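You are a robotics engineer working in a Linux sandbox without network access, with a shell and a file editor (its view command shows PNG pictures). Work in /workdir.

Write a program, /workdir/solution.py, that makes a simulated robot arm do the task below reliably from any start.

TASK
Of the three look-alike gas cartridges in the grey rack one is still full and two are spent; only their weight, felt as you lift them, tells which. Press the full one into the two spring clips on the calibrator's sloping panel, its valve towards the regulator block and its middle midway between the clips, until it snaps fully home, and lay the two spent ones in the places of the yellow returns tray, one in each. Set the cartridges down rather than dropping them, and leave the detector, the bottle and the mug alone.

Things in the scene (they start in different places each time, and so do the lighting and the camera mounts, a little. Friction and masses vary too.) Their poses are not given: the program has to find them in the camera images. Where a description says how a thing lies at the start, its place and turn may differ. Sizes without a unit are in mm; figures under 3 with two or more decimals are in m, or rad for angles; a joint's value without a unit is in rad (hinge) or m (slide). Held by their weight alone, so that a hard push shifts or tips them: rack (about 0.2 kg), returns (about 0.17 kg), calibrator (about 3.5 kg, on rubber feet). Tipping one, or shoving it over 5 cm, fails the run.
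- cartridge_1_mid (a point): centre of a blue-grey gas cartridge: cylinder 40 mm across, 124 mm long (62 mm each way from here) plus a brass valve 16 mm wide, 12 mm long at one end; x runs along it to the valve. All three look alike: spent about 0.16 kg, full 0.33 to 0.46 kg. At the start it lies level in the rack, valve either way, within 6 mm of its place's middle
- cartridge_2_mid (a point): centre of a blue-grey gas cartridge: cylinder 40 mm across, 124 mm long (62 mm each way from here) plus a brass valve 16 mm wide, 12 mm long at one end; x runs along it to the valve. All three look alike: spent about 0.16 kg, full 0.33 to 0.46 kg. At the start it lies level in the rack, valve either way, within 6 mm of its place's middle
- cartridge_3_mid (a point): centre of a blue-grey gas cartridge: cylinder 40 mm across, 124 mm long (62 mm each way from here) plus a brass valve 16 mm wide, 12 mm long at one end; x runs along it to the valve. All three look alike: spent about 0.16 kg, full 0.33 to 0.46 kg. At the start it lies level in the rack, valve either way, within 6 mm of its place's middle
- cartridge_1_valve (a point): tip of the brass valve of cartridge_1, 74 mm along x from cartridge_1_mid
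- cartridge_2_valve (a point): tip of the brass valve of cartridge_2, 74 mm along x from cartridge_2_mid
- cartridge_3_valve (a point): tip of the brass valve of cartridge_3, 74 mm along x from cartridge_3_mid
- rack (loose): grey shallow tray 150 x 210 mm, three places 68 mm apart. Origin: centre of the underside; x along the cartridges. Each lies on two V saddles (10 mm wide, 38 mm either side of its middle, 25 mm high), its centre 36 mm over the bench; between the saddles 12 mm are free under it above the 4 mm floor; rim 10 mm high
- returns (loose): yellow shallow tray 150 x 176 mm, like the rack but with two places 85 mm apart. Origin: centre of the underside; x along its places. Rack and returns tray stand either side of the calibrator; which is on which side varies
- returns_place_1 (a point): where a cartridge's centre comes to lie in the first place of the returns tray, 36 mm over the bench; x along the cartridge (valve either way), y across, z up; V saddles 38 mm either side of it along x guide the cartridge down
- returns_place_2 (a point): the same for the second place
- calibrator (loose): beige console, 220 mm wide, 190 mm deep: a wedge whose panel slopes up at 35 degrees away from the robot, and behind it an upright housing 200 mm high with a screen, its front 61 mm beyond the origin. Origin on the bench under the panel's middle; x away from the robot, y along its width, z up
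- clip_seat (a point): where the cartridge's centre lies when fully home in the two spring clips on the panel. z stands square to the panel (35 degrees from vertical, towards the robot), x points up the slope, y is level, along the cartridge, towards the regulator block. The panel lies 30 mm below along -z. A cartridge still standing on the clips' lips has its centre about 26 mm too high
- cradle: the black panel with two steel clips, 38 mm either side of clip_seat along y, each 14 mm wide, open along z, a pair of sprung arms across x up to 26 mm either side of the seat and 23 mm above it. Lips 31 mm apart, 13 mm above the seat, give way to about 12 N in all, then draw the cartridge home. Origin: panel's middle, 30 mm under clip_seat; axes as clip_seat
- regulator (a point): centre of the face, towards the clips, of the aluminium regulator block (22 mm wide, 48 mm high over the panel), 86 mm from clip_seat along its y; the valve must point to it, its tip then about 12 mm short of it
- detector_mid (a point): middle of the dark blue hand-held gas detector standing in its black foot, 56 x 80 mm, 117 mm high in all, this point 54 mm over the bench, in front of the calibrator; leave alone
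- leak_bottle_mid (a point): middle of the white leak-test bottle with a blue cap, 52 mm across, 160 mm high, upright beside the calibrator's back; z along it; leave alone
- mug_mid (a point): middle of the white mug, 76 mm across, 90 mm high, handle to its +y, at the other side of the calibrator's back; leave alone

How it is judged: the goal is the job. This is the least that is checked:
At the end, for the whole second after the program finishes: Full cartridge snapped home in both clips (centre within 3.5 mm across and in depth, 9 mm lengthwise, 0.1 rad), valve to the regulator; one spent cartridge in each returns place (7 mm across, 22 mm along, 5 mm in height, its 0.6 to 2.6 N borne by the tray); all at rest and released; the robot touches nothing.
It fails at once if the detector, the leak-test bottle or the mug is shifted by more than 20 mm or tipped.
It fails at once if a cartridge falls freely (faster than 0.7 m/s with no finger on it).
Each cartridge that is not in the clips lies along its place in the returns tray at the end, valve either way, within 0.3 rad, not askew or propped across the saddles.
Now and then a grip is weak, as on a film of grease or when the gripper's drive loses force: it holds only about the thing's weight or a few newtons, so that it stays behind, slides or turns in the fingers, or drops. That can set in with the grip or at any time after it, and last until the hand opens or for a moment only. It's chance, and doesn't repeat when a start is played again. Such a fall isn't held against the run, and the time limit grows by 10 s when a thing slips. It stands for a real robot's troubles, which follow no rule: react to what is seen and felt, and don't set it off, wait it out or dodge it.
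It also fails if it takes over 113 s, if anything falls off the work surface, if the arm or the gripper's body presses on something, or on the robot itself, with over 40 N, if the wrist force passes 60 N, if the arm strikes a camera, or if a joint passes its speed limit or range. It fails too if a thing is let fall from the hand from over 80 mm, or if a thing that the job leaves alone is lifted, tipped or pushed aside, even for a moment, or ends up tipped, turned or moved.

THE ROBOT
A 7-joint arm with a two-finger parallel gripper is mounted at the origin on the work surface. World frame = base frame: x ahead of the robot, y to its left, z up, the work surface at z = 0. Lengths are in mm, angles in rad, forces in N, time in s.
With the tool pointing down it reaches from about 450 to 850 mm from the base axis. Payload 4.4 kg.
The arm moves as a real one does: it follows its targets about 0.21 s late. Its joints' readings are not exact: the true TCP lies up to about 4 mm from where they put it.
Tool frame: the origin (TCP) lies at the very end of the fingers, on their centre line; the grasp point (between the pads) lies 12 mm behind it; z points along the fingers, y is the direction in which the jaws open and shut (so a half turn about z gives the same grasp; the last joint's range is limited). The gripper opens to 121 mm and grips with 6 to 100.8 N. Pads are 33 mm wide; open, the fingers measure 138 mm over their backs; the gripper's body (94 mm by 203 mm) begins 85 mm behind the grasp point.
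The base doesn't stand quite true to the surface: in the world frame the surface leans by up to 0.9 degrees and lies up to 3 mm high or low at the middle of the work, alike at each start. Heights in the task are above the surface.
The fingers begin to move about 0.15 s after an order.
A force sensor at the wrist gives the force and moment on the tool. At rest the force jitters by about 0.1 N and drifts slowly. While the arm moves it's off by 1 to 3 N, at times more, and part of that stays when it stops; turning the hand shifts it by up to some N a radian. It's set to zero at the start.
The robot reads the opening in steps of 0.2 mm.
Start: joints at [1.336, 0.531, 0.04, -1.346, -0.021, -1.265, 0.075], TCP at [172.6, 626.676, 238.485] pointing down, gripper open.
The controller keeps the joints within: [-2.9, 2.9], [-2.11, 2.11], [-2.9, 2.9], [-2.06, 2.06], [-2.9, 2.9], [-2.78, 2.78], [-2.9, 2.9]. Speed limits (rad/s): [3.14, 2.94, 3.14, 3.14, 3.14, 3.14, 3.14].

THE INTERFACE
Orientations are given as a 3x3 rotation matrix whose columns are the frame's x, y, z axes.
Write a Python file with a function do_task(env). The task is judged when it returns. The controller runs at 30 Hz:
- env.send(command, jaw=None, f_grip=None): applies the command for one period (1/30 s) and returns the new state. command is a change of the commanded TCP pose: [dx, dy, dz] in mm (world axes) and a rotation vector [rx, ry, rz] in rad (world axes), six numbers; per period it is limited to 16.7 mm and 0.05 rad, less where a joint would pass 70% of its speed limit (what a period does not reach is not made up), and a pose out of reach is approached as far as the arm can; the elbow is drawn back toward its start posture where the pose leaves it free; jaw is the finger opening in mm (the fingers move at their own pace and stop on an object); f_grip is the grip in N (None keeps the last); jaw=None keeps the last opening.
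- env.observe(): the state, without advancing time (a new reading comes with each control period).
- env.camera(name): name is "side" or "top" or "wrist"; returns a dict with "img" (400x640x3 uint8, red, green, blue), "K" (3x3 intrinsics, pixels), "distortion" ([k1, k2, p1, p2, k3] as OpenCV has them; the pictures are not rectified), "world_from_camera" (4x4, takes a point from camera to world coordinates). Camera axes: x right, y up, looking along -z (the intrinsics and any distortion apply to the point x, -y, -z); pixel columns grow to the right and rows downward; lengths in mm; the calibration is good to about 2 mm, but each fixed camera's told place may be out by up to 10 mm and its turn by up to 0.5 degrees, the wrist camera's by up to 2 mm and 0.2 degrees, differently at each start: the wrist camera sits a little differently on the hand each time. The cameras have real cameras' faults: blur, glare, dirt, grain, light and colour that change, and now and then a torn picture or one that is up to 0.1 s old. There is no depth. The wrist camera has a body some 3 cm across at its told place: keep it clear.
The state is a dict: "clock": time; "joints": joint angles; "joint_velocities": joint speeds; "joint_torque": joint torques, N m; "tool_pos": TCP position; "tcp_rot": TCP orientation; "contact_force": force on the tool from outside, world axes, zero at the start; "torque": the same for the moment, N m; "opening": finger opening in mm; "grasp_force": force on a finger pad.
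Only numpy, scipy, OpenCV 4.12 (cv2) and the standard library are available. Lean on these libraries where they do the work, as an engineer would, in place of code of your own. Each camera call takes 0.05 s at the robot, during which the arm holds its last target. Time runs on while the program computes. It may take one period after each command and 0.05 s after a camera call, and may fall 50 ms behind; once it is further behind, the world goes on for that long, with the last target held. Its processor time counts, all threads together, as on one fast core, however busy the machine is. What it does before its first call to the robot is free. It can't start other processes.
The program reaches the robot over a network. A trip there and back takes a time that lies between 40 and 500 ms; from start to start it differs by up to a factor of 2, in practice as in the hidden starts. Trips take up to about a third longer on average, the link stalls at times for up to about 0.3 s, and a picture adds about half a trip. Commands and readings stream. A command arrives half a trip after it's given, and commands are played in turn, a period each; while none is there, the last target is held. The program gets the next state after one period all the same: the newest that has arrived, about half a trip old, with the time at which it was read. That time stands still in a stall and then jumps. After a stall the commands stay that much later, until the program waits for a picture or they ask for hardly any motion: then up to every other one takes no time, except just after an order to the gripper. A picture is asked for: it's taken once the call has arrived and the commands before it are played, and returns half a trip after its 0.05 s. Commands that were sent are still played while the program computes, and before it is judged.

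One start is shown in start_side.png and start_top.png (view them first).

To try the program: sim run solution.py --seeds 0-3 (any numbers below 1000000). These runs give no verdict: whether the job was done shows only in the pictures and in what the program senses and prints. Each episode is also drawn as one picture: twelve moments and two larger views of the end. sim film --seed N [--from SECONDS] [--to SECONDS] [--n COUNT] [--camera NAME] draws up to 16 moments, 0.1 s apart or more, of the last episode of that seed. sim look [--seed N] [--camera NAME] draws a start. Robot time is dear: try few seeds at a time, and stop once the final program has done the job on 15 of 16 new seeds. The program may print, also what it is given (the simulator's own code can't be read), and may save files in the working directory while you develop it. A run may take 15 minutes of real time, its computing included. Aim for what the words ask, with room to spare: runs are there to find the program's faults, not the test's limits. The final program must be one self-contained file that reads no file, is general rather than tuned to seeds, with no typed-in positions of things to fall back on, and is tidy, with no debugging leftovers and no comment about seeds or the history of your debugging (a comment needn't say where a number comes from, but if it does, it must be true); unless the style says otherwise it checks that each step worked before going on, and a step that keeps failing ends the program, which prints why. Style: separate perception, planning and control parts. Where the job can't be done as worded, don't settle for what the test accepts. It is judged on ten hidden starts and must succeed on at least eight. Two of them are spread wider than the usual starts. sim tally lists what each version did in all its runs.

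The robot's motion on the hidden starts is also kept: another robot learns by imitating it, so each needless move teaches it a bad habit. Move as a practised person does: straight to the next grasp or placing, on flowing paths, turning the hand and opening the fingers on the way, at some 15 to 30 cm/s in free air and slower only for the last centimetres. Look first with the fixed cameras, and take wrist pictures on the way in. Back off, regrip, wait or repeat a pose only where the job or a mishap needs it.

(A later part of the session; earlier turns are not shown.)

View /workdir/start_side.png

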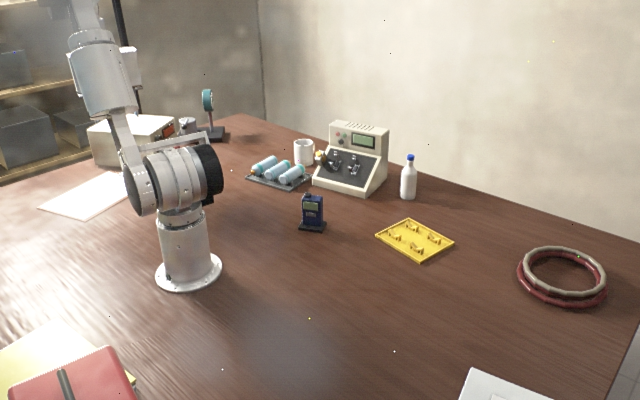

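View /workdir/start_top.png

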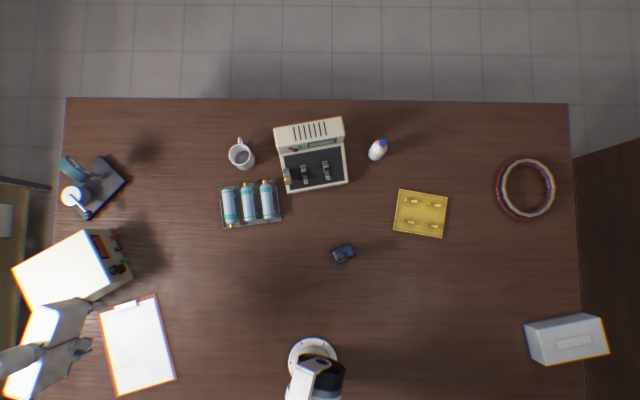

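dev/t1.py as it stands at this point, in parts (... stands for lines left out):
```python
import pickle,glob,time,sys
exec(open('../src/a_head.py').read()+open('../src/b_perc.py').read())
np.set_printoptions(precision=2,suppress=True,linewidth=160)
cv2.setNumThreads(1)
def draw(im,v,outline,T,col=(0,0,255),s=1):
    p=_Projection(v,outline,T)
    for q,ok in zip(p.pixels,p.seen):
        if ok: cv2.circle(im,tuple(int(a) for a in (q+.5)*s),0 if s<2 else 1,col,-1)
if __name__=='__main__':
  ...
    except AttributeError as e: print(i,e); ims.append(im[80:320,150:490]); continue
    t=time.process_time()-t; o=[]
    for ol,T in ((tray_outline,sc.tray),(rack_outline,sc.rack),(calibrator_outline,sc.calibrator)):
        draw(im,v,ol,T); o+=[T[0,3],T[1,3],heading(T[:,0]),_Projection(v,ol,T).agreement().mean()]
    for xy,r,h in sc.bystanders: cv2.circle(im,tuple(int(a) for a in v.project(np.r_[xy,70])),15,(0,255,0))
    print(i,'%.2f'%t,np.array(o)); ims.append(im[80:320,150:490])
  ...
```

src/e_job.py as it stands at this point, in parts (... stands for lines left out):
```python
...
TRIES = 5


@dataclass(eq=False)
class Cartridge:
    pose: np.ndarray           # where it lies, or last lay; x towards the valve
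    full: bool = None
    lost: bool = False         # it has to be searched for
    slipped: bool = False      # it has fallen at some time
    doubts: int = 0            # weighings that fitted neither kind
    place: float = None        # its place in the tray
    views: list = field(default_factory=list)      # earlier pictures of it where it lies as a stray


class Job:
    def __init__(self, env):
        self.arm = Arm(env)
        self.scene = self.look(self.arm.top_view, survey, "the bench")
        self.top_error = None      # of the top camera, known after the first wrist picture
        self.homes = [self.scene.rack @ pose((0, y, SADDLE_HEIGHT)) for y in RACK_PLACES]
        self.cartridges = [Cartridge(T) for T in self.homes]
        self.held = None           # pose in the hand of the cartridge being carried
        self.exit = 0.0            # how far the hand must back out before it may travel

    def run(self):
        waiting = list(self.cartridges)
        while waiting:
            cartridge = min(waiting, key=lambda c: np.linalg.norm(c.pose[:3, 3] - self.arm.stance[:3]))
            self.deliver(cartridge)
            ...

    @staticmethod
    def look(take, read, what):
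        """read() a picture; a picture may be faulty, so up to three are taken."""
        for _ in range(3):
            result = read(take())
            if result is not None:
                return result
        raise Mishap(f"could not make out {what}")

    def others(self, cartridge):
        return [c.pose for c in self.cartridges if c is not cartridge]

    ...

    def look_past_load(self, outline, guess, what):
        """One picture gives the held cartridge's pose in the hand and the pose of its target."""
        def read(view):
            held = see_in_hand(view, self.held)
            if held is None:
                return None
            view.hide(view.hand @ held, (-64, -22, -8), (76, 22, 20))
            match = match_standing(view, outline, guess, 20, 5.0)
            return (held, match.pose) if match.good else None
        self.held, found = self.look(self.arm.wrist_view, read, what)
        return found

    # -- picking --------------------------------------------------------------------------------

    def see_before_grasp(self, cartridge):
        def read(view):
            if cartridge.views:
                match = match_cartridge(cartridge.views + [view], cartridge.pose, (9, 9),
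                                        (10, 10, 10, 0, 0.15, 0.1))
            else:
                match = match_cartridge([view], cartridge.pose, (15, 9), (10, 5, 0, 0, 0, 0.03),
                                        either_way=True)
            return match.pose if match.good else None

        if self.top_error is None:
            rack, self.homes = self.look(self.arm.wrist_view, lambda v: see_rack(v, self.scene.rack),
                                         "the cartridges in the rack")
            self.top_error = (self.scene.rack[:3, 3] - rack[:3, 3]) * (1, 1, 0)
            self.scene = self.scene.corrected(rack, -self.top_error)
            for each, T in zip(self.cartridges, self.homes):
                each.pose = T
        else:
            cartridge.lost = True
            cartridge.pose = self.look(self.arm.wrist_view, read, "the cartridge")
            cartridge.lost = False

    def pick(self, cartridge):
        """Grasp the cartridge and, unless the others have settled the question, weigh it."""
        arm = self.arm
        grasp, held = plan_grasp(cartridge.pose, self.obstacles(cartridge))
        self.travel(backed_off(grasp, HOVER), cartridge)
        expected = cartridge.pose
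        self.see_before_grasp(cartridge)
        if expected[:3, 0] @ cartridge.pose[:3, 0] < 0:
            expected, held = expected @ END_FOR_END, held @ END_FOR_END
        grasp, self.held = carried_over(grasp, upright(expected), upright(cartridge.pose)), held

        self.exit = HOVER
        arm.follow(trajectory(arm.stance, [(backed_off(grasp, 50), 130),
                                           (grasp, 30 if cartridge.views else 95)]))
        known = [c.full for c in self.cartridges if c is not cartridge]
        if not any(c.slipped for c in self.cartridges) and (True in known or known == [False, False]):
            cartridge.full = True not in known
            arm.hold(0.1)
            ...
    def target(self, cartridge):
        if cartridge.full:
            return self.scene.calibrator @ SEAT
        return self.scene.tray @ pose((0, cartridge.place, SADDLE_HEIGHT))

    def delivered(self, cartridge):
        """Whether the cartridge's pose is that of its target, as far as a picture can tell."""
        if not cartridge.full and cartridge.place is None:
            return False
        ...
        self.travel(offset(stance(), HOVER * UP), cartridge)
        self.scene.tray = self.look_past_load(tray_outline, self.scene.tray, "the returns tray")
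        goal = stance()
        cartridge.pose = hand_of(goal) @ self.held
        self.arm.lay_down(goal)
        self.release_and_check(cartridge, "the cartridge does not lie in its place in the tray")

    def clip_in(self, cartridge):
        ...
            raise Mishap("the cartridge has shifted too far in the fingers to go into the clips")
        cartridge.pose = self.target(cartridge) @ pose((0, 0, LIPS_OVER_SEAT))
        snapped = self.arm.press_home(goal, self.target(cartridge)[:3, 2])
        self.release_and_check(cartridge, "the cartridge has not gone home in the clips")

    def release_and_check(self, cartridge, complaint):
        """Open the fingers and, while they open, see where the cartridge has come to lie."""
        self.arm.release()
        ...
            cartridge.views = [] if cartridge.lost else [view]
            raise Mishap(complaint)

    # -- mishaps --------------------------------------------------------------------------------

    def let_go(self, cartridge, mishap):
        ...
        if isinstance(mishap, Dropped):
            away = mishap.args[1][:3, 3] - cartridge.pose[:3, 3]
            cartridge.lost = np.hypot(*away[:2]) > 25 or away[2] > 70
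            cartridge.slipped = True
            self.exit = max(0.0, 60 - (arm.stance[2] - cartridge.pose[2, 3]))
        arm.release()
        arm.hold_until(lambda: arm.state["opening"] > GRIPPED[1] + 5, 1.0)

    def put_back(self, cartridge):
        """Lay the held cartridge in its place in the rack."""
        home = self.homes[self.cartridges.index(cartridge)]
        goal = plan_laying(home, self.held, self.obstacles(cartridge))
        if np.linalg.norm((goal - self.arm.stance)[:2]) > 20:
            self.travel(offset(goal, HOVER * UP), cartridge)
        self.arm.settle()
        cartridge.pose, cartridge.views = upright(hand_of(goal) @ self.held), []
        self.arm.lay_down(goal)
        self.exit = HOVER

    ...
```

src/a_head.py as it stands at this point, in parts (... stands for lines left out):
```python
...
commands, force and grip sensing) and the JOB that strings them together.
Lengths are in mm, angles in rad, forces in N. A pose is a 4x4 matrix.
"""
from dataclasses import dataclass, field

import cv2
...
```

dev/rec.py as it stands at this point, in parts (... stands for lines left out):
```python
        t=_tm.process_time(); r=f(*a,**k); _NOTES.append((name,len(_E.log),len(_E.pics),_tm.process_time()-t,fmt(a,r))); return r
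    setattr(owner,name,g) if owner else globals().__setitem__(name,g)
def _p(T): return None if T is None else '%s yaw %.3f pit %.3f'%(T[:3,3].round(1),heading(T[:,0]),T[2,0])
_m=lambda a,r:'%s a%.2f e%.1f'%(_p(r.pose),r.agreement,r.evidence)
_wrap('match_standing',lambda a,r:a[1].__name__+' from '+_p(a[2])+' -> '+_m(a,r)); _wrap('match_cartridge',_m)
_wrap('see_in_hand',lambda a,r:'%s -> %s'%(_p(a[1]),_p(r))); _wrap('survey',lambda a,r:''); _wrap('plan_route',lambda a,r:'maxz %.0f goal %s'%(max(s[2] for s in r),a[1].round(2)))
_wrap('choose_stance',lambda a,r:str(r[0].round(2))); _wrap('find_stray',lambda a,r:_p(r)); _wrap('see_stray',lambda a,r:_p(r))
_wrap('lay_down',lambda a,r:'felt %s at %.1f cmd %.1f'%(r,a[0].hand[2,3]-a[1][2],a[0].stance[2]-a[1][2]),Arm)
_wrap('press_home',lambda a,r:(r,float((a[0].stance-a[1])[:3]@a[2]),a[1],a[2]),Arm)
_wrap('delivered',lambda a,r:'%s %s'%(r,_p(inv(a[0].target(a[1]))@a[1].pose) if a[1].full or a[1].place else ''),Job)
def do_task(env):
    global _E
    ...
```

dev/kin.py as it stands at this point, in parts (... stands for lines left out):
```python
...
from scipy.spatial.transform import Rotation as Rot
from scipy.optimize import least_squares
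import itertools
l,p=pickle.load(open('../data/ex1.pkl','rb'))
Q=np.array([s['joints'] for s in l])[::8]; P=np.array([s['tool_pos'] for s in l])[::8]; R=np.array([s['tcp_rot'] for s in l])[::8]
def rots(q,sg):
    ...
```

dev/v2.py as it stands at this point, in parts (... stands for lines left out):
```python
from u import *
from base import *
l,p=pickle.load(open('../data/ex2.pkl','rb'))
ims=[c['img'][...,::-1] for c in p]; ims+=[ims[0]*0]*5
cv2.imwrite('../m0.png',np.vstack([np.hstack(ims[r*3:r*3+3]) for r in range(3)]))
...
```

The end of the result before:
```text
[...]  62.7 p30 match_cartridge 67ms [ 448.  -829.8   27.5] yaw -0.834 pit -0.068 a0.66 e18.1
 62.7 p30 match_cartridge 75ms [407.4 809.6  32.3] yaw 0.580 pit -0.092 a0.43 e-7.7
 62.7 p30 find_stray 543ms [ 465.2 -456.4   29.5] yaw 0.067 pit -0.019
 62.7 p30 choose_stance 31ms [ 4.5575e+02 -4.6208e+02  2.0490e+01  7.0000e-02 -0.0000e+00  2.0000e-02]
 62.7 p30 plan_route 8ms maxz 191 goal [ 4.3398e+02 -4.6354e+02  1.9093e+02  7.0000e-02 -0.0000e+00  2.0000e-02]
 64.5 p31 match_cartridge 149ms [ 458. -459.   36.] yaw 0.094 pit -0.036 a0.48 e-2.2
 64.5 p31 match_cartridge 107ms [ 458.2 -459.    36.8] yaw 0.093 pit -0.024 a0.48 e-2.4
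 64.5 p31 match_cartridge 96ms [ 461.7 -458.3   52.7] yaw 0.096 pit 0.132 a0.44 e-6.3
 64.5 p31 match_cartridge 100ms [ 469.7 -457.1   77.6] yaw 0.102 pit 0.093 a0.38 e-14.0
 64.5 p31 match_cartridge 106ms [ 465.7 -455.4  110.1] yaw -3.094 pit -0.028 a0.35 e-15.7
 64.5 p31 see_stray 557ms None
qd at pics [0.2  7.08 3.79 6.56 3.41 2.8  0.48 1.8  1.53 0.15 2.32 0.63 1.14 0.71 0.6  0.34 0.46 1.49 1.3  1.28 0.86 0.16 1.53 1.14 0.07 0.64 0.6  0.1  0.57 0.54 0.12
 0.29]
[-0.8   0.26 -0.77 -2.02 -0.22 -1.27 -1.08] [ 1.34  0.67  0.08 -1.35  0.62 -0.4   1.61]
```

View /workdir/m0.png

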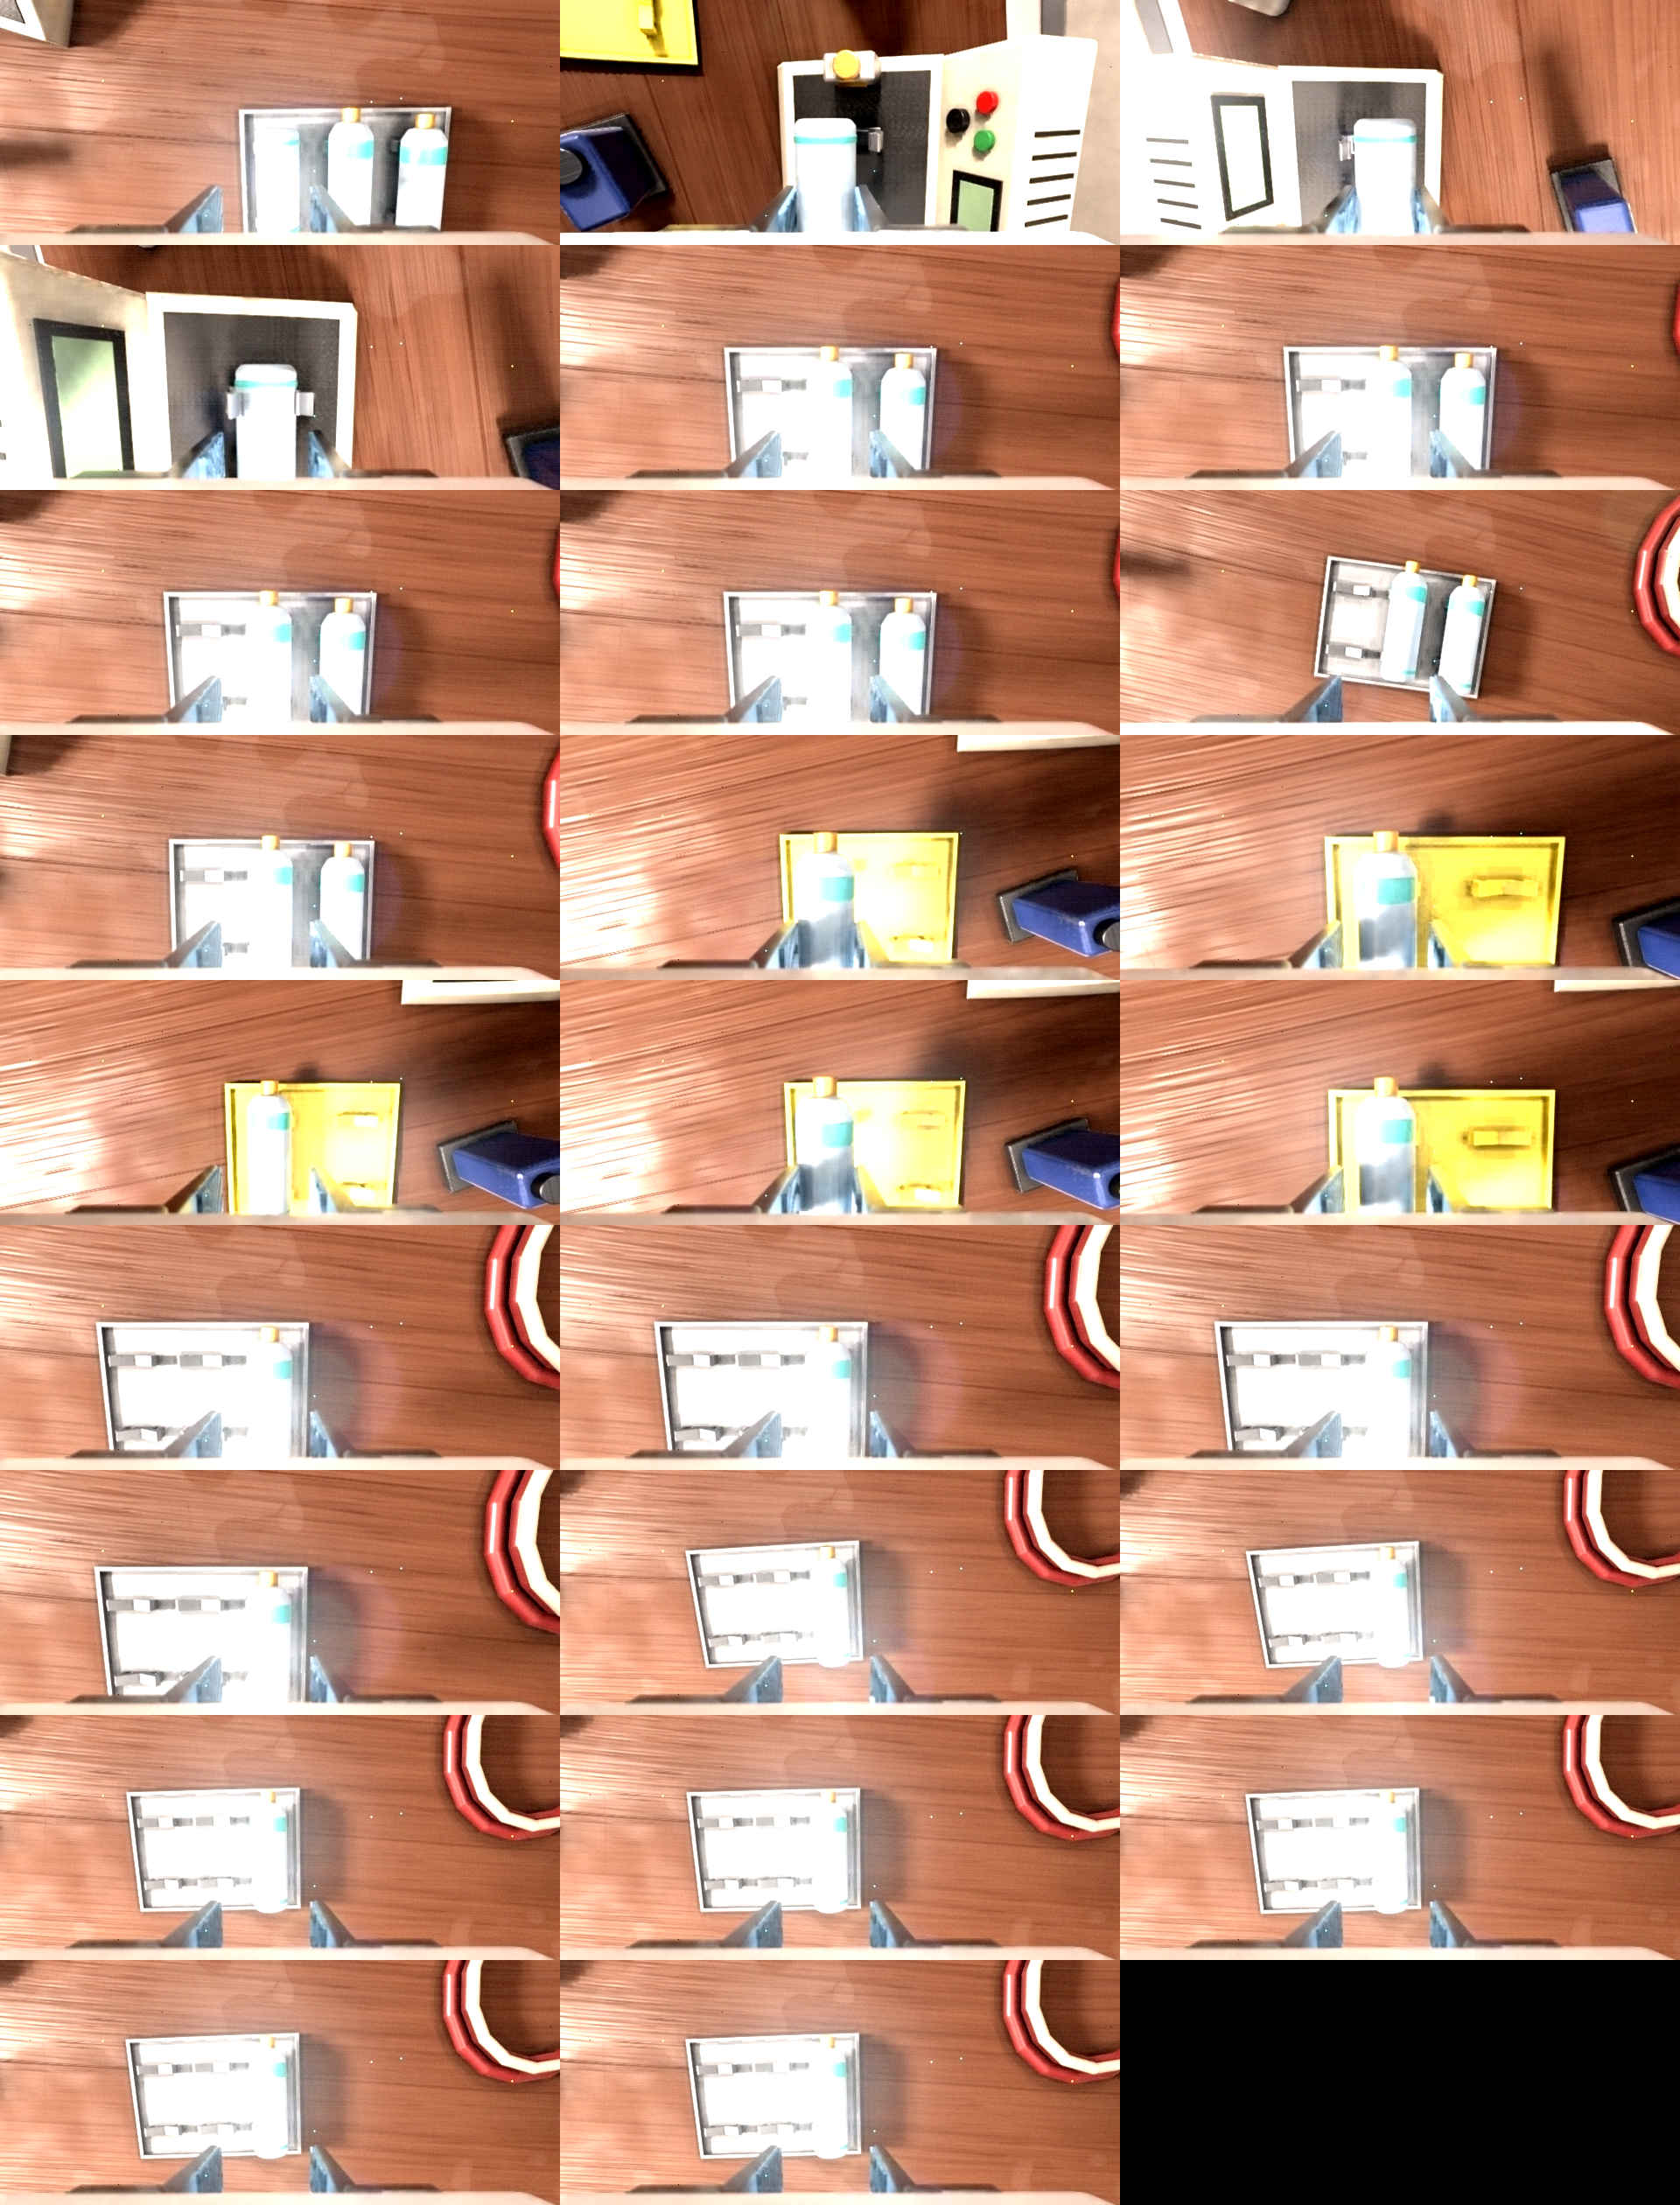

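```bash
cd /workdir; python3 - <<'E'
import re
s=open('src/b_perc.py').read()
def rep(a,b):
    global s
    assert a in s,a
    s=s.replace(a,b)
def between(a,b,new):
    global s
    i=s.index(a); j=s.index(b,i) if b else len(s); s=s[:i]+new+s[j:]
rep('''    """One calibrated picture, with the parts that the robot itself hides masked out."""

    def __init__(self, shot):
        self.image = cv2.medianBlur(shot["img"], 3).astype(np.float32)
''','''    """One calibrated picture, with a mask for the parts that are hidden or burnt out by glare."""

    def __init__(self, shot, rows=None):
        image = cv2.medianBlur(np.ascontiguousarray(shot["img"][:rows]), 3)
        self.image = image.astype(np.float32)
''')
rep('''        self.open[4:-4, 4:-4] = 1
''','''        self.open[4:-4, 4:-4] = 1
        self.burnt = cv2.erode(cv2.inRange(image, (235,) * 3, (255,) * 3), np.ones((5, 5), np.uint8))
''')
between("    def sees(self","def _sample",'''    def gradient(self, cue):
        """A cue's gradient; then the same scaled towards length 1, with the mask as third channel."""
        if cue not in self._gradients:
            smooth = cv2.GaussianBlur(cv2.transform(self.image, CUES[cue][None]), (0, 0), 1.0)
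            gx, gy = (cv2.Sobel(smooth, cv2.CV_32F, 1 - i, i, scale=0.125) for i in (0, 1))
            size = cv2.magnitude(gx, gy)
            grain = 0.8 + 2.0 * float(np.median(size[::6, ::6]))
            mask = ((self.open > 0) & (self.burnt == 0)).astype(np.float32)
            scale = mask / np.sqrt(size * size + grain ** 2)
            self._gradients[cue] = cv2.merge([gx, gy, mask]), cv2.merge([gx * scale, gy * scale, mask])
        return self._gradients[cue]


class WristView(View):
    def __init__(self, shot, hand, opening):
        super().__init__(shot, HAND_HIDES_FROM_ROW)
        self.hand = hand
        for side in (-1, 1):
            self.hide(hand, (-19, side * (opening / 2 - 3), -95), (19, side * (opening / 2 + 12), 2))


''')
rep("        cv2.fillConvexPoly(self.open, hull, 0)\n","        cv2.fillConvexPoly(self.open, hull, 0)\n        self._gradients.clear()\n")
rep("HAND_HIDES_FROM_ROW = 252","HAND_HIDES_FROM_ROW = 256")
rep("GOOD_MATCH = 0.62              # mean edge agreement (1 is perfect) below which a fit is refused\n","CHANCE = 0.45                  # edge agreement (1 is perfect) that counts neither for nor against\n")
rep("""        _flanks(eye, -56, RADIUS, 46, RADIUS, BLUE), _flanks(eye, 50, 19, 61, 13, BLUE),
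        _flanks(eye, 63, 8, 73, 8, BRASS, 3.0),
""","""        _flanks(eye, -56, RADIUS, 30, RADIUS, BLUE), _flanks(eye, 31, RADIUS, 45, RADIUS, TEAL, 2.5),
        _flanks(eye, 50, 19, 61, 13, BLUE), _flanks(eye, 63, 8, 73, 8, BRASS, 3.0),
""")
between("def rack_outline","def tray_outline",'''def rack_outline(eye, places=RACK_PLACES):
    """The rim, and the flanks of the cartridges in the given places."""
    parts = [_rectangle(-75, 75, -105, 105, 10, BLUE, step=4.0)]
    for y in places:
        centre = np.array([0, y, SADDLE_HEIGHT])
        parts.append(_moved(pose(centre), _flanks(eye - centre, -46, RADIUS, 46, RADIUS, BLUE, 5.0)))
    return np.vstack(parts)


''')
rep('''    def __init__(self, view, outline, T):
        rows = outline(apply(inv(T), view.centre))
''','''    def __init__(self, view, rows, T):
''')
between("        self.seen = view.sees","    def edge_offsets",'''
    def response(self, offsets, scaled):
        """Gradient along the normals, and visibility, at pixel offsets (samples x offsets x 2)."""
        g = np.empty((*offsets.shape[:2], 3), np.float32)
        for cue in np.unique(self.cue):
            rows = self.cue == cue
            g[rows] = _sample(self.view.gradient(int(cue))[scaled], self.pixels[rows, None] + offsets[rows])
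        normal = self.normal.astype(np.float32)
        return g[..., 0] * normal[:, :1] + g[..., 1] * normal[:, 1:], g[..., 2]

    def agreement(self):
        """For the samples in view: how well the picture bears each out, and its cue."""
        near = self.normal[:, None] * np.array([-0.7, 0.0, 0.7])[:, None]
        response, visible = self.response(near, scaled=True)
        return np.array([response.max(1), self.cue])[:, visible[:, 1] > 0.5]

''')
rep("profile = self.response(offsets, scaled=False)","profile, _ = self.response(offsets, scaled=False)")
rep("i = 1 + np.argmax((profile * np.exp(-0.5 * (steps / reach) ** 2))[:, 2:-2], 1) + 1","i = 2 + np.argmax((profile * np.exp(-0.5 * (steps / reach) ** 2))[:, 2:-2], 1)")
rep("""        trust = np.maximum(self.response(offsets, scaled=True)[rows, i], 0) ** 2
        return steps[i] + 0.5 * fraction, trust * self.seen
""","""        trust = np.maximum(self.response(offsets, scaled=True)[0][rows, i], 0) ** 2
        return steps[i] + 0.5 * fraction, trust
""")
between("@dataclass\nclass Match","def match_standing",'''class Match:
    """A fitted pose and how well the pictures bear it out."""

    def __init__(self, T, agreement, cues):
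        self.pose = T
        self.agreement = agreement.sum() / max(len(agreement), 1)
        self.evidence = (agreement - CHANCE).sum()
        self.bands = (agreement[cues == TEAL] - CHANCE).sum()      # evidence of the teal bands alone
        self.good = self.agreement > 0.58 and self.evidence > 5


def search_outline(view, outline, T, span, turns, step):
    """The best place for an outline on a grid of shifts (within span along x, y) and turns."""
    axes = [np.arange(-(s // step), s // step + 1) * step for s in span]
    shifts = np.stack(np.meshgrid(*axes), -1).reshape(-1, 2)
    rows = outline(apply(inv(T), view.centre))
    best = (-np.inf, T)
    for turn in turns:
        turned = T @ pose(rotvec=(0, 0, turn))
        seen = _Projection(view, rows, turned)
        response, visible = seen.response(shifts @ seen.motion[:, :, :2].transpose(0, 2, 1), scaled=True)
        score = (response - CHANCE * visible).sum(0)
        if score.max() > best[0]:
            best = score.max(), turned @ pose((*shifts[score.argmax()], 0))
    return best[1]


def refine_outline(views, outline, T, freedom):
    """Robust least squares on the edges. freedom: prior spread of the 3 shifts and 3 turns."""
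    prior = 1 / np.maximum(freedom, 1e-5) ** 2
    outlines = [(view, outline(apply(inv(T), view.centre))) for view in views]
    total = np.zeros(6)
    for reach in (4.0, 2.5, 1.5):
        seen = [_Projection(view, rows, T) for view, rows in outlines]
        distance, trust = np.hstack([s.edge_offsets(reach) for s in seen])
        J = np.vstack([np.einsum("ni,nij->nj", s.normal, s.motion) for s in seen])
        delta = np.zeros(6)
        for _ in range(4):
            weight = trust / (1 + ((distance - J @ delta) / (0.4 * reach)) ** 2)
            delta = np.linalg.solve((J.T * weight) @ J + np.diag(prior),
                                    (J.T * weight) @ distance - prior * total)
        total += delta
        T = T @ pose(delta[:3], delta[3:])
    return Match(T, *np.hstack([_Projection(view, rows, T).agreement() for view, rows in outlines]))


def best_of(matches):
    return max(matches, key=lambda match: match.evidence)


''')
between("def match_cartridge","class BenchMap",'''def match_cartridge(views, T, span, freedom, turns=(0.0,)):
    """Fit a cartridge near the pose T."""
    T = search_outline(views[-1], cartridge_outline, T, span, turns, 1.5)
    return refine_outline(views, cartridge_outline, T, freedom)


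def both_ways(*poses):
    return [T @ turn for T in poses for turn in (np.eye(4), END_FOR_END)]


''')
rep("match.agreement > 0.8","match.agreement > 0.7")
between("def see_rack",None,'''def see_in_rack(view, top, rack, top_rack, places, place):
    """The poses of the rack and of the cartridge in one of its occupied places, or None.

    The saddles fix all but the cartridge's shift along its place and the side of its valve.
    Where glare leaves these in doubt, the top camera's picture of the rack has a say.
    """
    found = match_standing(view, lambda eye: rack_outline(eye, places), rack, 25, 5.0)
    if not found.good:
        return None

    def ways(source, frame):
        return [match_cartridge([source], T, (10.5, 0), (5, 0.3, 0, 0, 0, 0))
                for T in both_ways(frame @ pose((0, place, SADDLE_HEIGHT)))]
    near = ways(view, found.pose)
    evidence = np.array([match.evidence + match.bands for match in near])
    if np.ptp(evidence) > 12 and near[evidence.argmax()].good:
        return found.pose, near[evidence.argmax()].pose
    far = ways(top, top_rack)
    way = np.argmax(evidence + [match.evidence + match.bands for match in far])
    if near[way].bands > 3:
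        return found.pose, near[way].pose
    return found.pose, found.pose @ inv(top_rack) @ far[way].pose


def see_in_hand(view, expected):
    """The cartridge between the fingers, as a match whose pose is in the hand's frame.

    Depth and pitch are seen less well than the rest, so they change only on clear evidence.
    """
    start = view.hand @ expected
    match = match_cartridge([view], start, (6, 3), (4, 1.5, 0, 0, 0, 0.005))
    if match.agreement < 0.7:
        moves = [pose((0, 0, z)) for z in (-7, 0, 10, 20, 30)]
        moves += [pose(rotvec=(0, pitch, 0)) for pitch in (-0.6, -0.3, 0.3, 0.6)]
        starts = [start @ move for move in moves] + [start @ END_FOR_END]
        moved = best_of(match_cartridge([view], T, (21, 3), (10, 2, 8, 0, 0.15, 0.02)) for T in starts)
        if moved.good and moved.agreement > match.agreement + 0.22:
            match = moved
    match.pose = inv(view.hand) @ match.pose
    return match


def find_stray(view, others):
    """The pose of the best cartridge in the picture that is none of the others, or None."""
    bench = BenchMap(view, 30.0)
    reach = np.hypot(bench.X, bench.Y)
    allowed = (reach > 250) & (reach < 900)
    for T in others:
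        allowed &= ~bench.within(T, (-70, -24), (70, 24))
    guesses = bench.matches((-1.0, 0.7, 0.5), [(-80, 80, -36, 36, 0), (-60, 60, -19, 19, 1)],
                            np.arange(0, np.pi, np.pi / 20), allowed, 5)
    matches = [match_cartridge([view], shifted(T, 30 * UP), (27, 7.5), (10, 10, 10, 0, 0.1, 0.1),
                               (-0.08, 0.0, 0.08)) for T in both_ways(*guesses)]
    matches = [m for m in matches if m.good and m.bands > 4
               and all(np.linalg.norm(m.pose[:2, 3] - T[:2, 3]) > 25 for T in others)]
    return best_of(matches).pose if matches else None


def see_stray(view, guess, eye):
    """The pose of a cartridge of unknown height on the line from eye through guess, or None."""
    ray = guess[:3, 3] - eye
    starts = [shifted(guess, ray * (z - guess[2, 3]) / ray[2]) for z in (20, 40, 62, 85, 110)]
    match = best_of(match_cartridge([view], T, (21, 18), (10, 10, 10, 0, 0.1, 0.1), (-0.06, 0.0, 0.06))
                    for T in both_ways(*starts))
    return match.pose if match.good and match.bands > 3 else None


''')
open('src/b_perc.py','w').write(s)

s=open('src/e_job.py').read()
between("@dataclass(eq=False)","    def run",'''@dataclass(eq=False)
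class Cartridge:
    rack_place: float
    pose: np.ndarray           # where it lies, or last lay; x towards the valve
    untouched: bool = True     # it lies in the rack as at the start
    full: bool = None
    tray_place: float = None
    lost: bool = False         # it has to be searched for
    doubts: int = 0            # weighings that fitted neither kind
    views: list = field(default_factory=list)      # pictures of it where it lies as a stray


class Job:
    def __init__(self, env):
        self.arm = Arm(env)
        self.top, self.top_scene = self.look(self.arm.top_view, survey, "the bench")
        self.scene = replace(self.top_scene)
        self.top_error = None      # of the top camera, known after the first wrist picture
        self.cartridges = [Cartridge(y, self.rack_pose(y)) for y in RACK_PLACES]
        self.held = None           # pose in the hand of the cartridge being carried
        self.exit = 0.0            # how far the hand must back out before it may travel
        self.weigh_all = False     # after a fall, nothing is concluded by elimination

''')
rep('''        """read() a picture; a picture may be faulty, so up to three are taken."""
        for _ in range(3):
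            result = read(take())
            if result is not None:
                return result
''','''        """A view and what read() makes of it; as pictures may be faulty, up to three are taken."""
        for _ in range(3):
            view = take()
            result = read(view)
            if result is not None:
                return view, result
''')
rep("    def others(self",'''    def rack_pose(self, place):
        return self.scene.rack @ pose((0, place, SADDLE_HEIGHT))

    def others(self''')
between("        def read(view):\n            held = see","    def pick",'''        def read(view):
            load = see_in_hand(view, self.held)
            held = load.pose if load.evidence > 0 else self.held
            view.hide(view.hand @ held, (-64, -22, -8), (76, 22, 20))
            match = match_standing(view, outline, guess, 20, 5.0)
            return (held, match.pose) if match.good else None
        _, (self.held, found) = self.look(self.arm.wrist_view, read, what)
        return found

    # -- picking --------------------------------------------------------------------------------

    def see_untouched(self, cartridge):
        waiting = [c for c in self.cartridges if c.untouched]

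        def read(view):
            return see_in_rack(view, self.top, self.scene.rack, self.top_scene.rack,
                               [c.rack_place for c in waiting], cartridge.rack_place)
        _, (rack, found) = self.look(self.arm.wrist_view, read, "the rack")
        if self.top_error is None:
            self.top_error = (self.scene.rack[:3, 3] - rack[:3, 3]) * (1, 1, 0)
            self.scene = self.scene.moved(-self.top_error)
        self.scene.rack = rack
        for each in waiting:
            each.pose = self.rack_pose(each.rack_place)
        cartridge.pose = found

    def see_again(self, cartridge):
        """Measure a cartridge that has been handled before, where it is believed to lie."""
        freedom = (10, 10, 6, 0, 0.08, 0.1) if cartridge.views else (10, 5, 0, 0, 0, 0.03)

        def read(view):
            match = match_cartridge(cartridge.views + [view], cartridge.pose, (12, 7.5), freedom)
            return match.pose if match.evidence > 3 and match.bands > 2 else None
        cartridge.lost = True
        _, cartridge.pose = self.look(self.arm.wrist_view, read, "the cartridge")
        cartridge.lost = False

''')
rep("        self.see_before_grasp(cartridge)\n","        (self.see_untouched if cartridge.untouched else self.see_again)(cartridge)\n        cartridge.untouched = False\n")
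rep("if not any(c.slipped for c in self.cartridges) and (","if not self.weigh_all and (")
rep("            cartridge.slipped = True\n","            self.weigh_all |= cartridge.lost\n")
s=s.replace("cartridge.place","cartridge.tray_place").replace("c.place ","c.tray_place ")
rep("""        self.arm.lay_down(goal)
        self.release_and_check(cartridge, "the""","""        felt = self.arm.lay_down(goal)
        self.release_and_check(cartridge, felt, "the""")
rep('''self.release_and_check(cartridge, "the cartridge has not''','''self.release_and_check(cartridge, snapped, "the cartridge has not''')
between("    def release_and_check","    # -- mishaps",'''    def release_and_check(self, cartridge, felt, complaint):
        """Open the fingers and, while they open, see where the cartridge has come to lie.

        A placing that felt right stands unless the picture speaks against it.
        """
        self.arm.release()
        self.exit = 55.0
        view = self.arm.wrist_view(pause=0.3)
        match = see_in_hand(view, self.held)
        cartridge.pose, cartridge.views = upright(view.hand @ match.pose), []
        if self.delivered(cartridge) and (match.good or (felt and match.bands > 0)):
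            return
        cartridge.lost = not match.good
        cartridge.views = [view]
        raise Mishap(complaint)

''')
rep("        cartridge.pose = hand_of(goal) @ self.held\n        felt","        cartridge.pose = hand_of(goal) @ self.held\n        felt")
rep("""        home = self.homes[self.cartridges.index(cartridge)]
        goal = plan_laying(home,""","""        goal = plan_laying(self.rack_pose(cartridge.rack_place),""")
open('src/e_job.py','w').write(s)
s=open('src/b_perc.py').read()
between("    def corrected","\n\ndef survey",'''    def moved(self, shift):
        return Scene(*(shifted(T, shift) for T in (self.rack, self.tray, self.calibrator)),
                     [(xy + shift[:2], *size) for xy, *size in self.bystanders])
''')
open('src/b_perc.py','w').write(s)
s=open('src/a_head.py').read(); rep("dataclass, field","dataclass, field, replace"); open('src/a_head.py','w').write(s)
s=open('dev/rec.py').read()
rep("'%s a%.2f e%.1f'%(_p(r.pose),r.agreement,r.evidence)","'%s a%.2f e%.1f b%.1f'%(_p(r.pose),r.agreement,r.evidence,r.bands)")
rep("(_p(a[1]),_p(r))","(_p(a[1]),_m(a,r))"); rep("c.place","c.place") if 0 else None; rep("a[1].place","a[1].tray_place")
rep("_NOTES=[]","_NOTES=[]; np.set_printoptions(suppress=True)")
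open('dev/rec.py','w').write(s)
s=open('dev/t1.py').read()
rep("    p=_Projection(v,outline,T)\n    for q,ok in zip(p.pixels,p.seen):","    p=_Projection(v,outline(apply(inv(T),v.centre)),T)\n    for q,ok in zip(p.pixels,p.response(np.zeros((len(p.pixels),1,2)),True)[1][:,0]>.5):")
rep("_Projection(v,ol,T).agreement().mean()","refine_outline([v],ol,T,np.zeros(6)).agreement")
open('dev/t1.py','w').write(s)
E
sh build.sh; cd dev; export OMP_NUM_THREADS=1; python3 t1.py | tr -d '[]'| awk '{print $1,$2,$6,$10,$14}' | tr '\n' ';'
cat > t3.py <<'E'
from t1 import *
def wv(c):
    H=np.eye(4); H[:3,:3]=c['st']['tcp_rot']; H[:3,3]=c['st']['tool_pos']; return WristView(c,H,c['st']['opening'])
def sh(m): return '%s %.3f %.3f a%.2f e%.1f b%.1f'%(m.pose[:3,3],heading(m.pose[:,0]),m.pose[2,0],m.agreement,m.evidence,m.bands)
def grip(flip): return pose((0,0,-9))@pose(rotvec=(np.pi,0,0))@(END_FOR_END if flip else np.eye(4))
if __name__=='__main__':
  print()
  l,p,N=pickle.load(open('../data/r1324273556.pkl','rb')); l1,p1=pickle.load(open('../data/ex1.pkl','rb')); l2,p2=pickle.load(open('../data/ex2.pkl','rb'))
  for P,cases in ((p,((1,RACK_PLACES),(5,(-68,0)),(17,(-68,)))),(p1,((10,RACK_PLACES),(11,RACK_PLACES),(12,RACK_PLACES)))):
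    top=View(P[0]); sc=survey(top)
    for y in RACK_PLACES: print('top',[sh(match_cartridge([top],T,(10.5,0),(5,.3,0,0,0,0))) for T in both_ways(sc.rack@pose((0,y,36)))])
    for i,pl in cases:
        t=time.process_time(); v=wv(P[i]); m=match_standing(v,lambda e:rack_outline(e,pl),sc.rack,25,5); print(i,sh(m),time.process_time()-t)
        for y in pl: print('   ',[sh(match_cartridge([v],T,(10.5,0),(5,.3,0,0,0,0))) for T in both_ways(m.pose@pose((0,y,36)))])
  for c,f in [(p[i],f) for i,f in ((2,1),(2,0),(3,1),(4,1),(12,0),(13,0),(15,0),(16,0))]+[(c,0) for c in p2]:
    t=time.process_time(); print('hand',sh(see_in_hand(wv(c),grip(f))),time.process_time()-t)
  for d in (4,8,12,26): print(d,[sh(see_in_hand(wv(c),pose((0,0,d))@grip(f))) for c,f in ((p[4],1),(p2[5],0))])
E
python3 t3.py
```

```text
0 0.62 0.99 0.98 0.98;1 0.38 0.99 0.97 0.97;2 0.40 0.98 0.95 0.98;3 0.36 0.98 0.98 0.98;4 0.43 0.98 0.97 0.97;5 0.38 0.99 0.97 0.98;6 0.36 0.98 0.92 0.97;7 0.41 0.99 0.97 0.98;8 0.39 0.99 0.97 0.98;9 0.41 0.97 0.96 0.97;10 0.39 0.99 0.97 0.98;11 0.43 0.99 0.86 0.96;12 0.45 0.99 0.95 0.98;13 0.36 0.98 0.94 0.97;14 0.38 0.99 0.95 0.98;15 0.49 0.99 0.97 0.98;16 0.37 0.98 0.96 0.97;17 0.40 0.99 0.96 0.98;18 0.34 0.99 0.97 0.97;19 0.34 0.99 0.91 0.98;20 0.34 0.99 0.94 0.97;21 0.37 0.99 0.98 0.98;22 0.42 0.98 0.94 0.98;23 0.38 0.99 0.95 0.98;24 0.36 0.99 0.97 0.98;25 0.37 0.98 0.97 0.97;26 0.36 0.99 0.96 0.97;27 0.50 0.99 0.96 0.98;28 0.43 0.98 0.97 0.97;29 0.38 0.99 0.98 0.98;30 0.36 0.99 0.97 0.97;31 0.38 0.98 0.94 0.97;32 0.41 0.99 0.96 0.98;33 0.43 0.99 0.97 0.98;34 0.40 0.98 0.96 0.98;35 0.50 0.98 0.97 0.98;36 0.39 0.99 0.98 0.98;37 0.44 0.99 0.98 0.98;38 0.39 0.99 0.96 0.98;39 0.39 0.97 0.98 0.97;40 0.41 0.99 0.98 0.98;41 0.40 0.99 0.97 0.98;42 0.38 0.98 0.97 0.98;43 0.37 0.99 0.98 0.98;44 0.38 0.99 0.98 0.97;45 0.38 0.99 0.98 0.98;46 0.39 0.99 0.98 0.98;47 0.39 0.98 0.96 0.98;
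top ['[ 464.82 -454.62   35.95] 0.083 0.000 a0.91 e52.2 b16.4', '[ 462.22 -454.8    35.95] -3.058 -0.000 a0.65 e23.4 b-3.1']
top ['[ 466.56 -386.11   36.  ] 0.083 0.000 a0.90 e51.3 b16.0', '[ 454.03 -387.12   36.  ] -3.058 -0.000 a0.80 e39.5 b16.1']
top ['[ 458.3  -318.5    36.04] 0.083 0.000 a0.66 e24.5 b-0.2', '[ 454.72 -318.78   36.04] -3.058 -0.000 a0.90 e51.7 b16.0']
1 [ 458.58 -392.87   -0.22] 0.100 -0.000 a0.97 e100.1 b0.0 0.06442353300000003
    ['[ 460.3  -460.96   35.66] 0.100 -0.000 a0.93 e35.0 b11.6', '[ 457.96 -461.23   35.66] -3.042 0.000 a0.78 e18.2 b-7.7']
    ['[ 459.8  -392.99   35.78] 0.100 -0.000 a0.68 e13.1 b-0.5', '[ 457.68 -393.25   35.78] -3.042 0.000 a0.83 e16.3 b-4.0']
    ['[ 457.05 -324.74   35.9 ] 0.100 -0.000 a0.55 e6.3 b-1.8', '[ 448.87 -325.5    35.91] -3.042 0.000 a0.88 e19.8 b2.7']
5 [ 457.85 -391.96   -0.84] 0.100 -0.000 a0.96 e78.4 b0.0 0.0654667630000001
    ['[ 459.57 -460.14   35.03] 0.100 -0.000 a0.71 e15.0 b-1.0', '[ 457.8  -460.35   35.03] -3.042 0.000 a0.85 e17.1 b-3.4']
    ['[ 458.88 -392.18   35.16] 0.100 -0.000 a0.61 e8.5 b4.4', '[ 453.69 -392.77   35.16] -3.042 0.000 a0.72 e8.8 b-1.3']
17 [ 456.88 -391.4    -0.83] 0.098 -0.001 a0.98 e70.1 b0.0 0.04423675300000007
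    ['[ 458.37 -459.6    35.15] 0.098 -0.001 a0.70 e11.6 b6.4', '[ 453.51 -460.04   35.16] -3.043 0.001 a0.79 e10.1 b-0.7']
top ['[ 376.39 -334.64   35.94] -0.037 0.000 a0.73 e32.3 b7.9', '[ 371.09 -334.55   35.94] 3.105 -0.000 a0.92 e53.9 b17.7']
top ['[ 367.81 -266.3    36.  ] -0.037 0.000 a0.91 e52.3 b19.3', '[ 355.33 -265.78   36.  ] 3.105 -0.000 a0.81 e41.0 b17.5']
top ['[ 369.   -198.62   36.06] -0.037 0.000 a0.91 e52.5 b19.3', '[ 362.89 -198.28   36.06] 3.105 -0.000 a0.75 e34.7 b7.1']
10 [ 373.   -284.23   -2.46] -0.030 -0.000 a0.92 e89.0 b0.0 0.053227550999999984
    ['[ 381.65 -352.44   33.57] -0.030 -0.000 a0.66 e15.2 b4.7', '[ 375.05 -352.26   33.57] 3.111 0.000 a0.97 e29.9 b6.4']
    ['[ 372.08 -284.21   33.54] -0.030 -0.000 a0.96 e46.3 b14.7', '[ 370.72 -284.21   33.54] 3.111 0.000 a0.67 e18.9 b-8.4']
    ['[ 372.51 -215.94   33.51] -0.030 -0.000 a0.91 e31.8 b11.9', '[ 371.05 -215.93   33.51] 3.111 0.000 a0.77 e17.4 b-4.1']
11 [ 373.15 -284.05   -2.2 ] -0.031 -0.000 a0.86 e78.1 b0.0 0.058843766999999936
    ['[ 381.43 -352.25   33.91] -0.031 -0.000 a0.68 e18.0 b4.3', '[ 375.41 -352.09   33.91] 3.111 0.000 a0.98 e36.3 b10.9']
    ['[ 372.3  -283.98   33.8 ] -0.031 -0.000 a0.89 e33.1 b14.0', '[ 368.46 -283.85   33.8 ] 3.111 0.000 a0.72 e16.6 b-2.8']
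    ['[ 372.72 -215.71   33.68] -0.031 -0.000 a0.86 e31.5 b9.7', '[ 372.06 -215.71   33.68] 3.111 0.000 a0.72 e16.7 b-6.0']
12 [ 373.84 -284.47   -0.26] -0.029 -0.000 a0.92 e93.6 b0.0 0.05781369500000011
    ['[ 382.4  -352.39   36.06] -0.029 -0.000 a0.69 e21.4 b4.5', '[ 376.31 -352.22   36.06] 3.112 0.000 a0.98 e43.2 b15.5']
    ['[ 373.23 -284.08   35.74] -0.029 -0.000 a0.95 e37.3 b14.7', '[ 368.21 -283.89   35.74] 3.112 0.000 a0.79 e20.2 b-1.3']
    ['[ 373.74 -216.17   35.43] -0.029 -0.000 a0.94 e36.1 b13.8', '[ 370.09 -216.13   35.43] 3.112 0.000 a0.76 e18.3 b-3.1']
hand [-1.83 -1.5  -9.  ] 3.141 -0.000 a0.76 e11.4 b7.6 0.12005023599999998
hand [-2.43 -0.83  0.38] 3.137 0.001 a0.96 e19.9 b7.6 0.2023874010000002
hand [-2.04 -1.02 -9.  ] 3.141 -0.000 a0.97 e19.2 b6.4 0.03347645799999999
hand [-0.92 -0.24 -9.  ] -3.141 -0.000 a0.74 e14.7 b6.4 0.03257977099999998
hand [ 0.24 -1.85 -9.  ] -0.000 0.000 a0.70 e10.6 b9.3 0.20979540499999993
hand [ 0.56 -0.56 -9.  ] 0.000 0.000 a0.86 e21.5 b7.6 0.03402061899999964
hand [ 0.6  -1.09 -9.  ] -0.000 -0.000 a0.65 e8.0 b6.9 0.20754271599999985
hand [ 2.65 -0.68 -9.  ] -0.001 0.000 a0.71 e15.5 b3.9 0.035939173000000046
hand [-0.59 -2.52 -9.  ] -0.001 0.000 a0.86 e21.6 b13.0 0.034583259000000144
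hand [-0.88 -2.54 -9.  ] -0.001 0.000 a0.83 e20.4 b12.7 0.03461554900000019
hand [-0.87 -2.16 -9.  ] 0.000 0.000 a0.93 e25.7 b14.7 0.03411892700000019
hand [-0.62 -2.17 -9.  ] -0.001 0.000 a0.92 e25.1 b13.8 0.03192910400000004
hand [-0.93 -1.75 -9.  ] -0.000 0.000 a0.92 e24.7 b13.0 0.032810050999999785
hand [-1.28 -2.01 -9.  ] 0.004 0.000 a0.92 e31.3 b12.8 0.03601482899999997
hand [ 4.72  3.17 -9.  ] 0.000 -0.000 a0.28 e-12.0 b-0.1 0.21447453800000016
4 ['[-1.3  -0.37 -5.  ] -3.141 -0.000 a0.74 e15.1 b6.4', '[-1.78 -2.13 -5.  ] 0.004 -0.000 a0.92 e31.2 b12.6']
8 ['[-1.65 -0.75 -1.  ] -3.140 -0.000 a0.83 e19.9 b6.4', '[-2.07 -2.   -1.  ] 0.002 -0.000 a0.90 e30.3 b11.9']
12 ['[-2.1  -1.44  3.  ] -3.141 -0.000 a0.85 e20.6 b6.4', '[-2.5  -1.89  3.  ] 0.001 -0.000 a0.87 e29.3 b11.7']
26 ['[-3.3   0.99 17.  ] 3.141 -0.000 a0.74 e13.7 b7.4', '[-3.97 -1.19 17.  ] 0.001 -0.000 a0.75 e21.2 b9.0']
```

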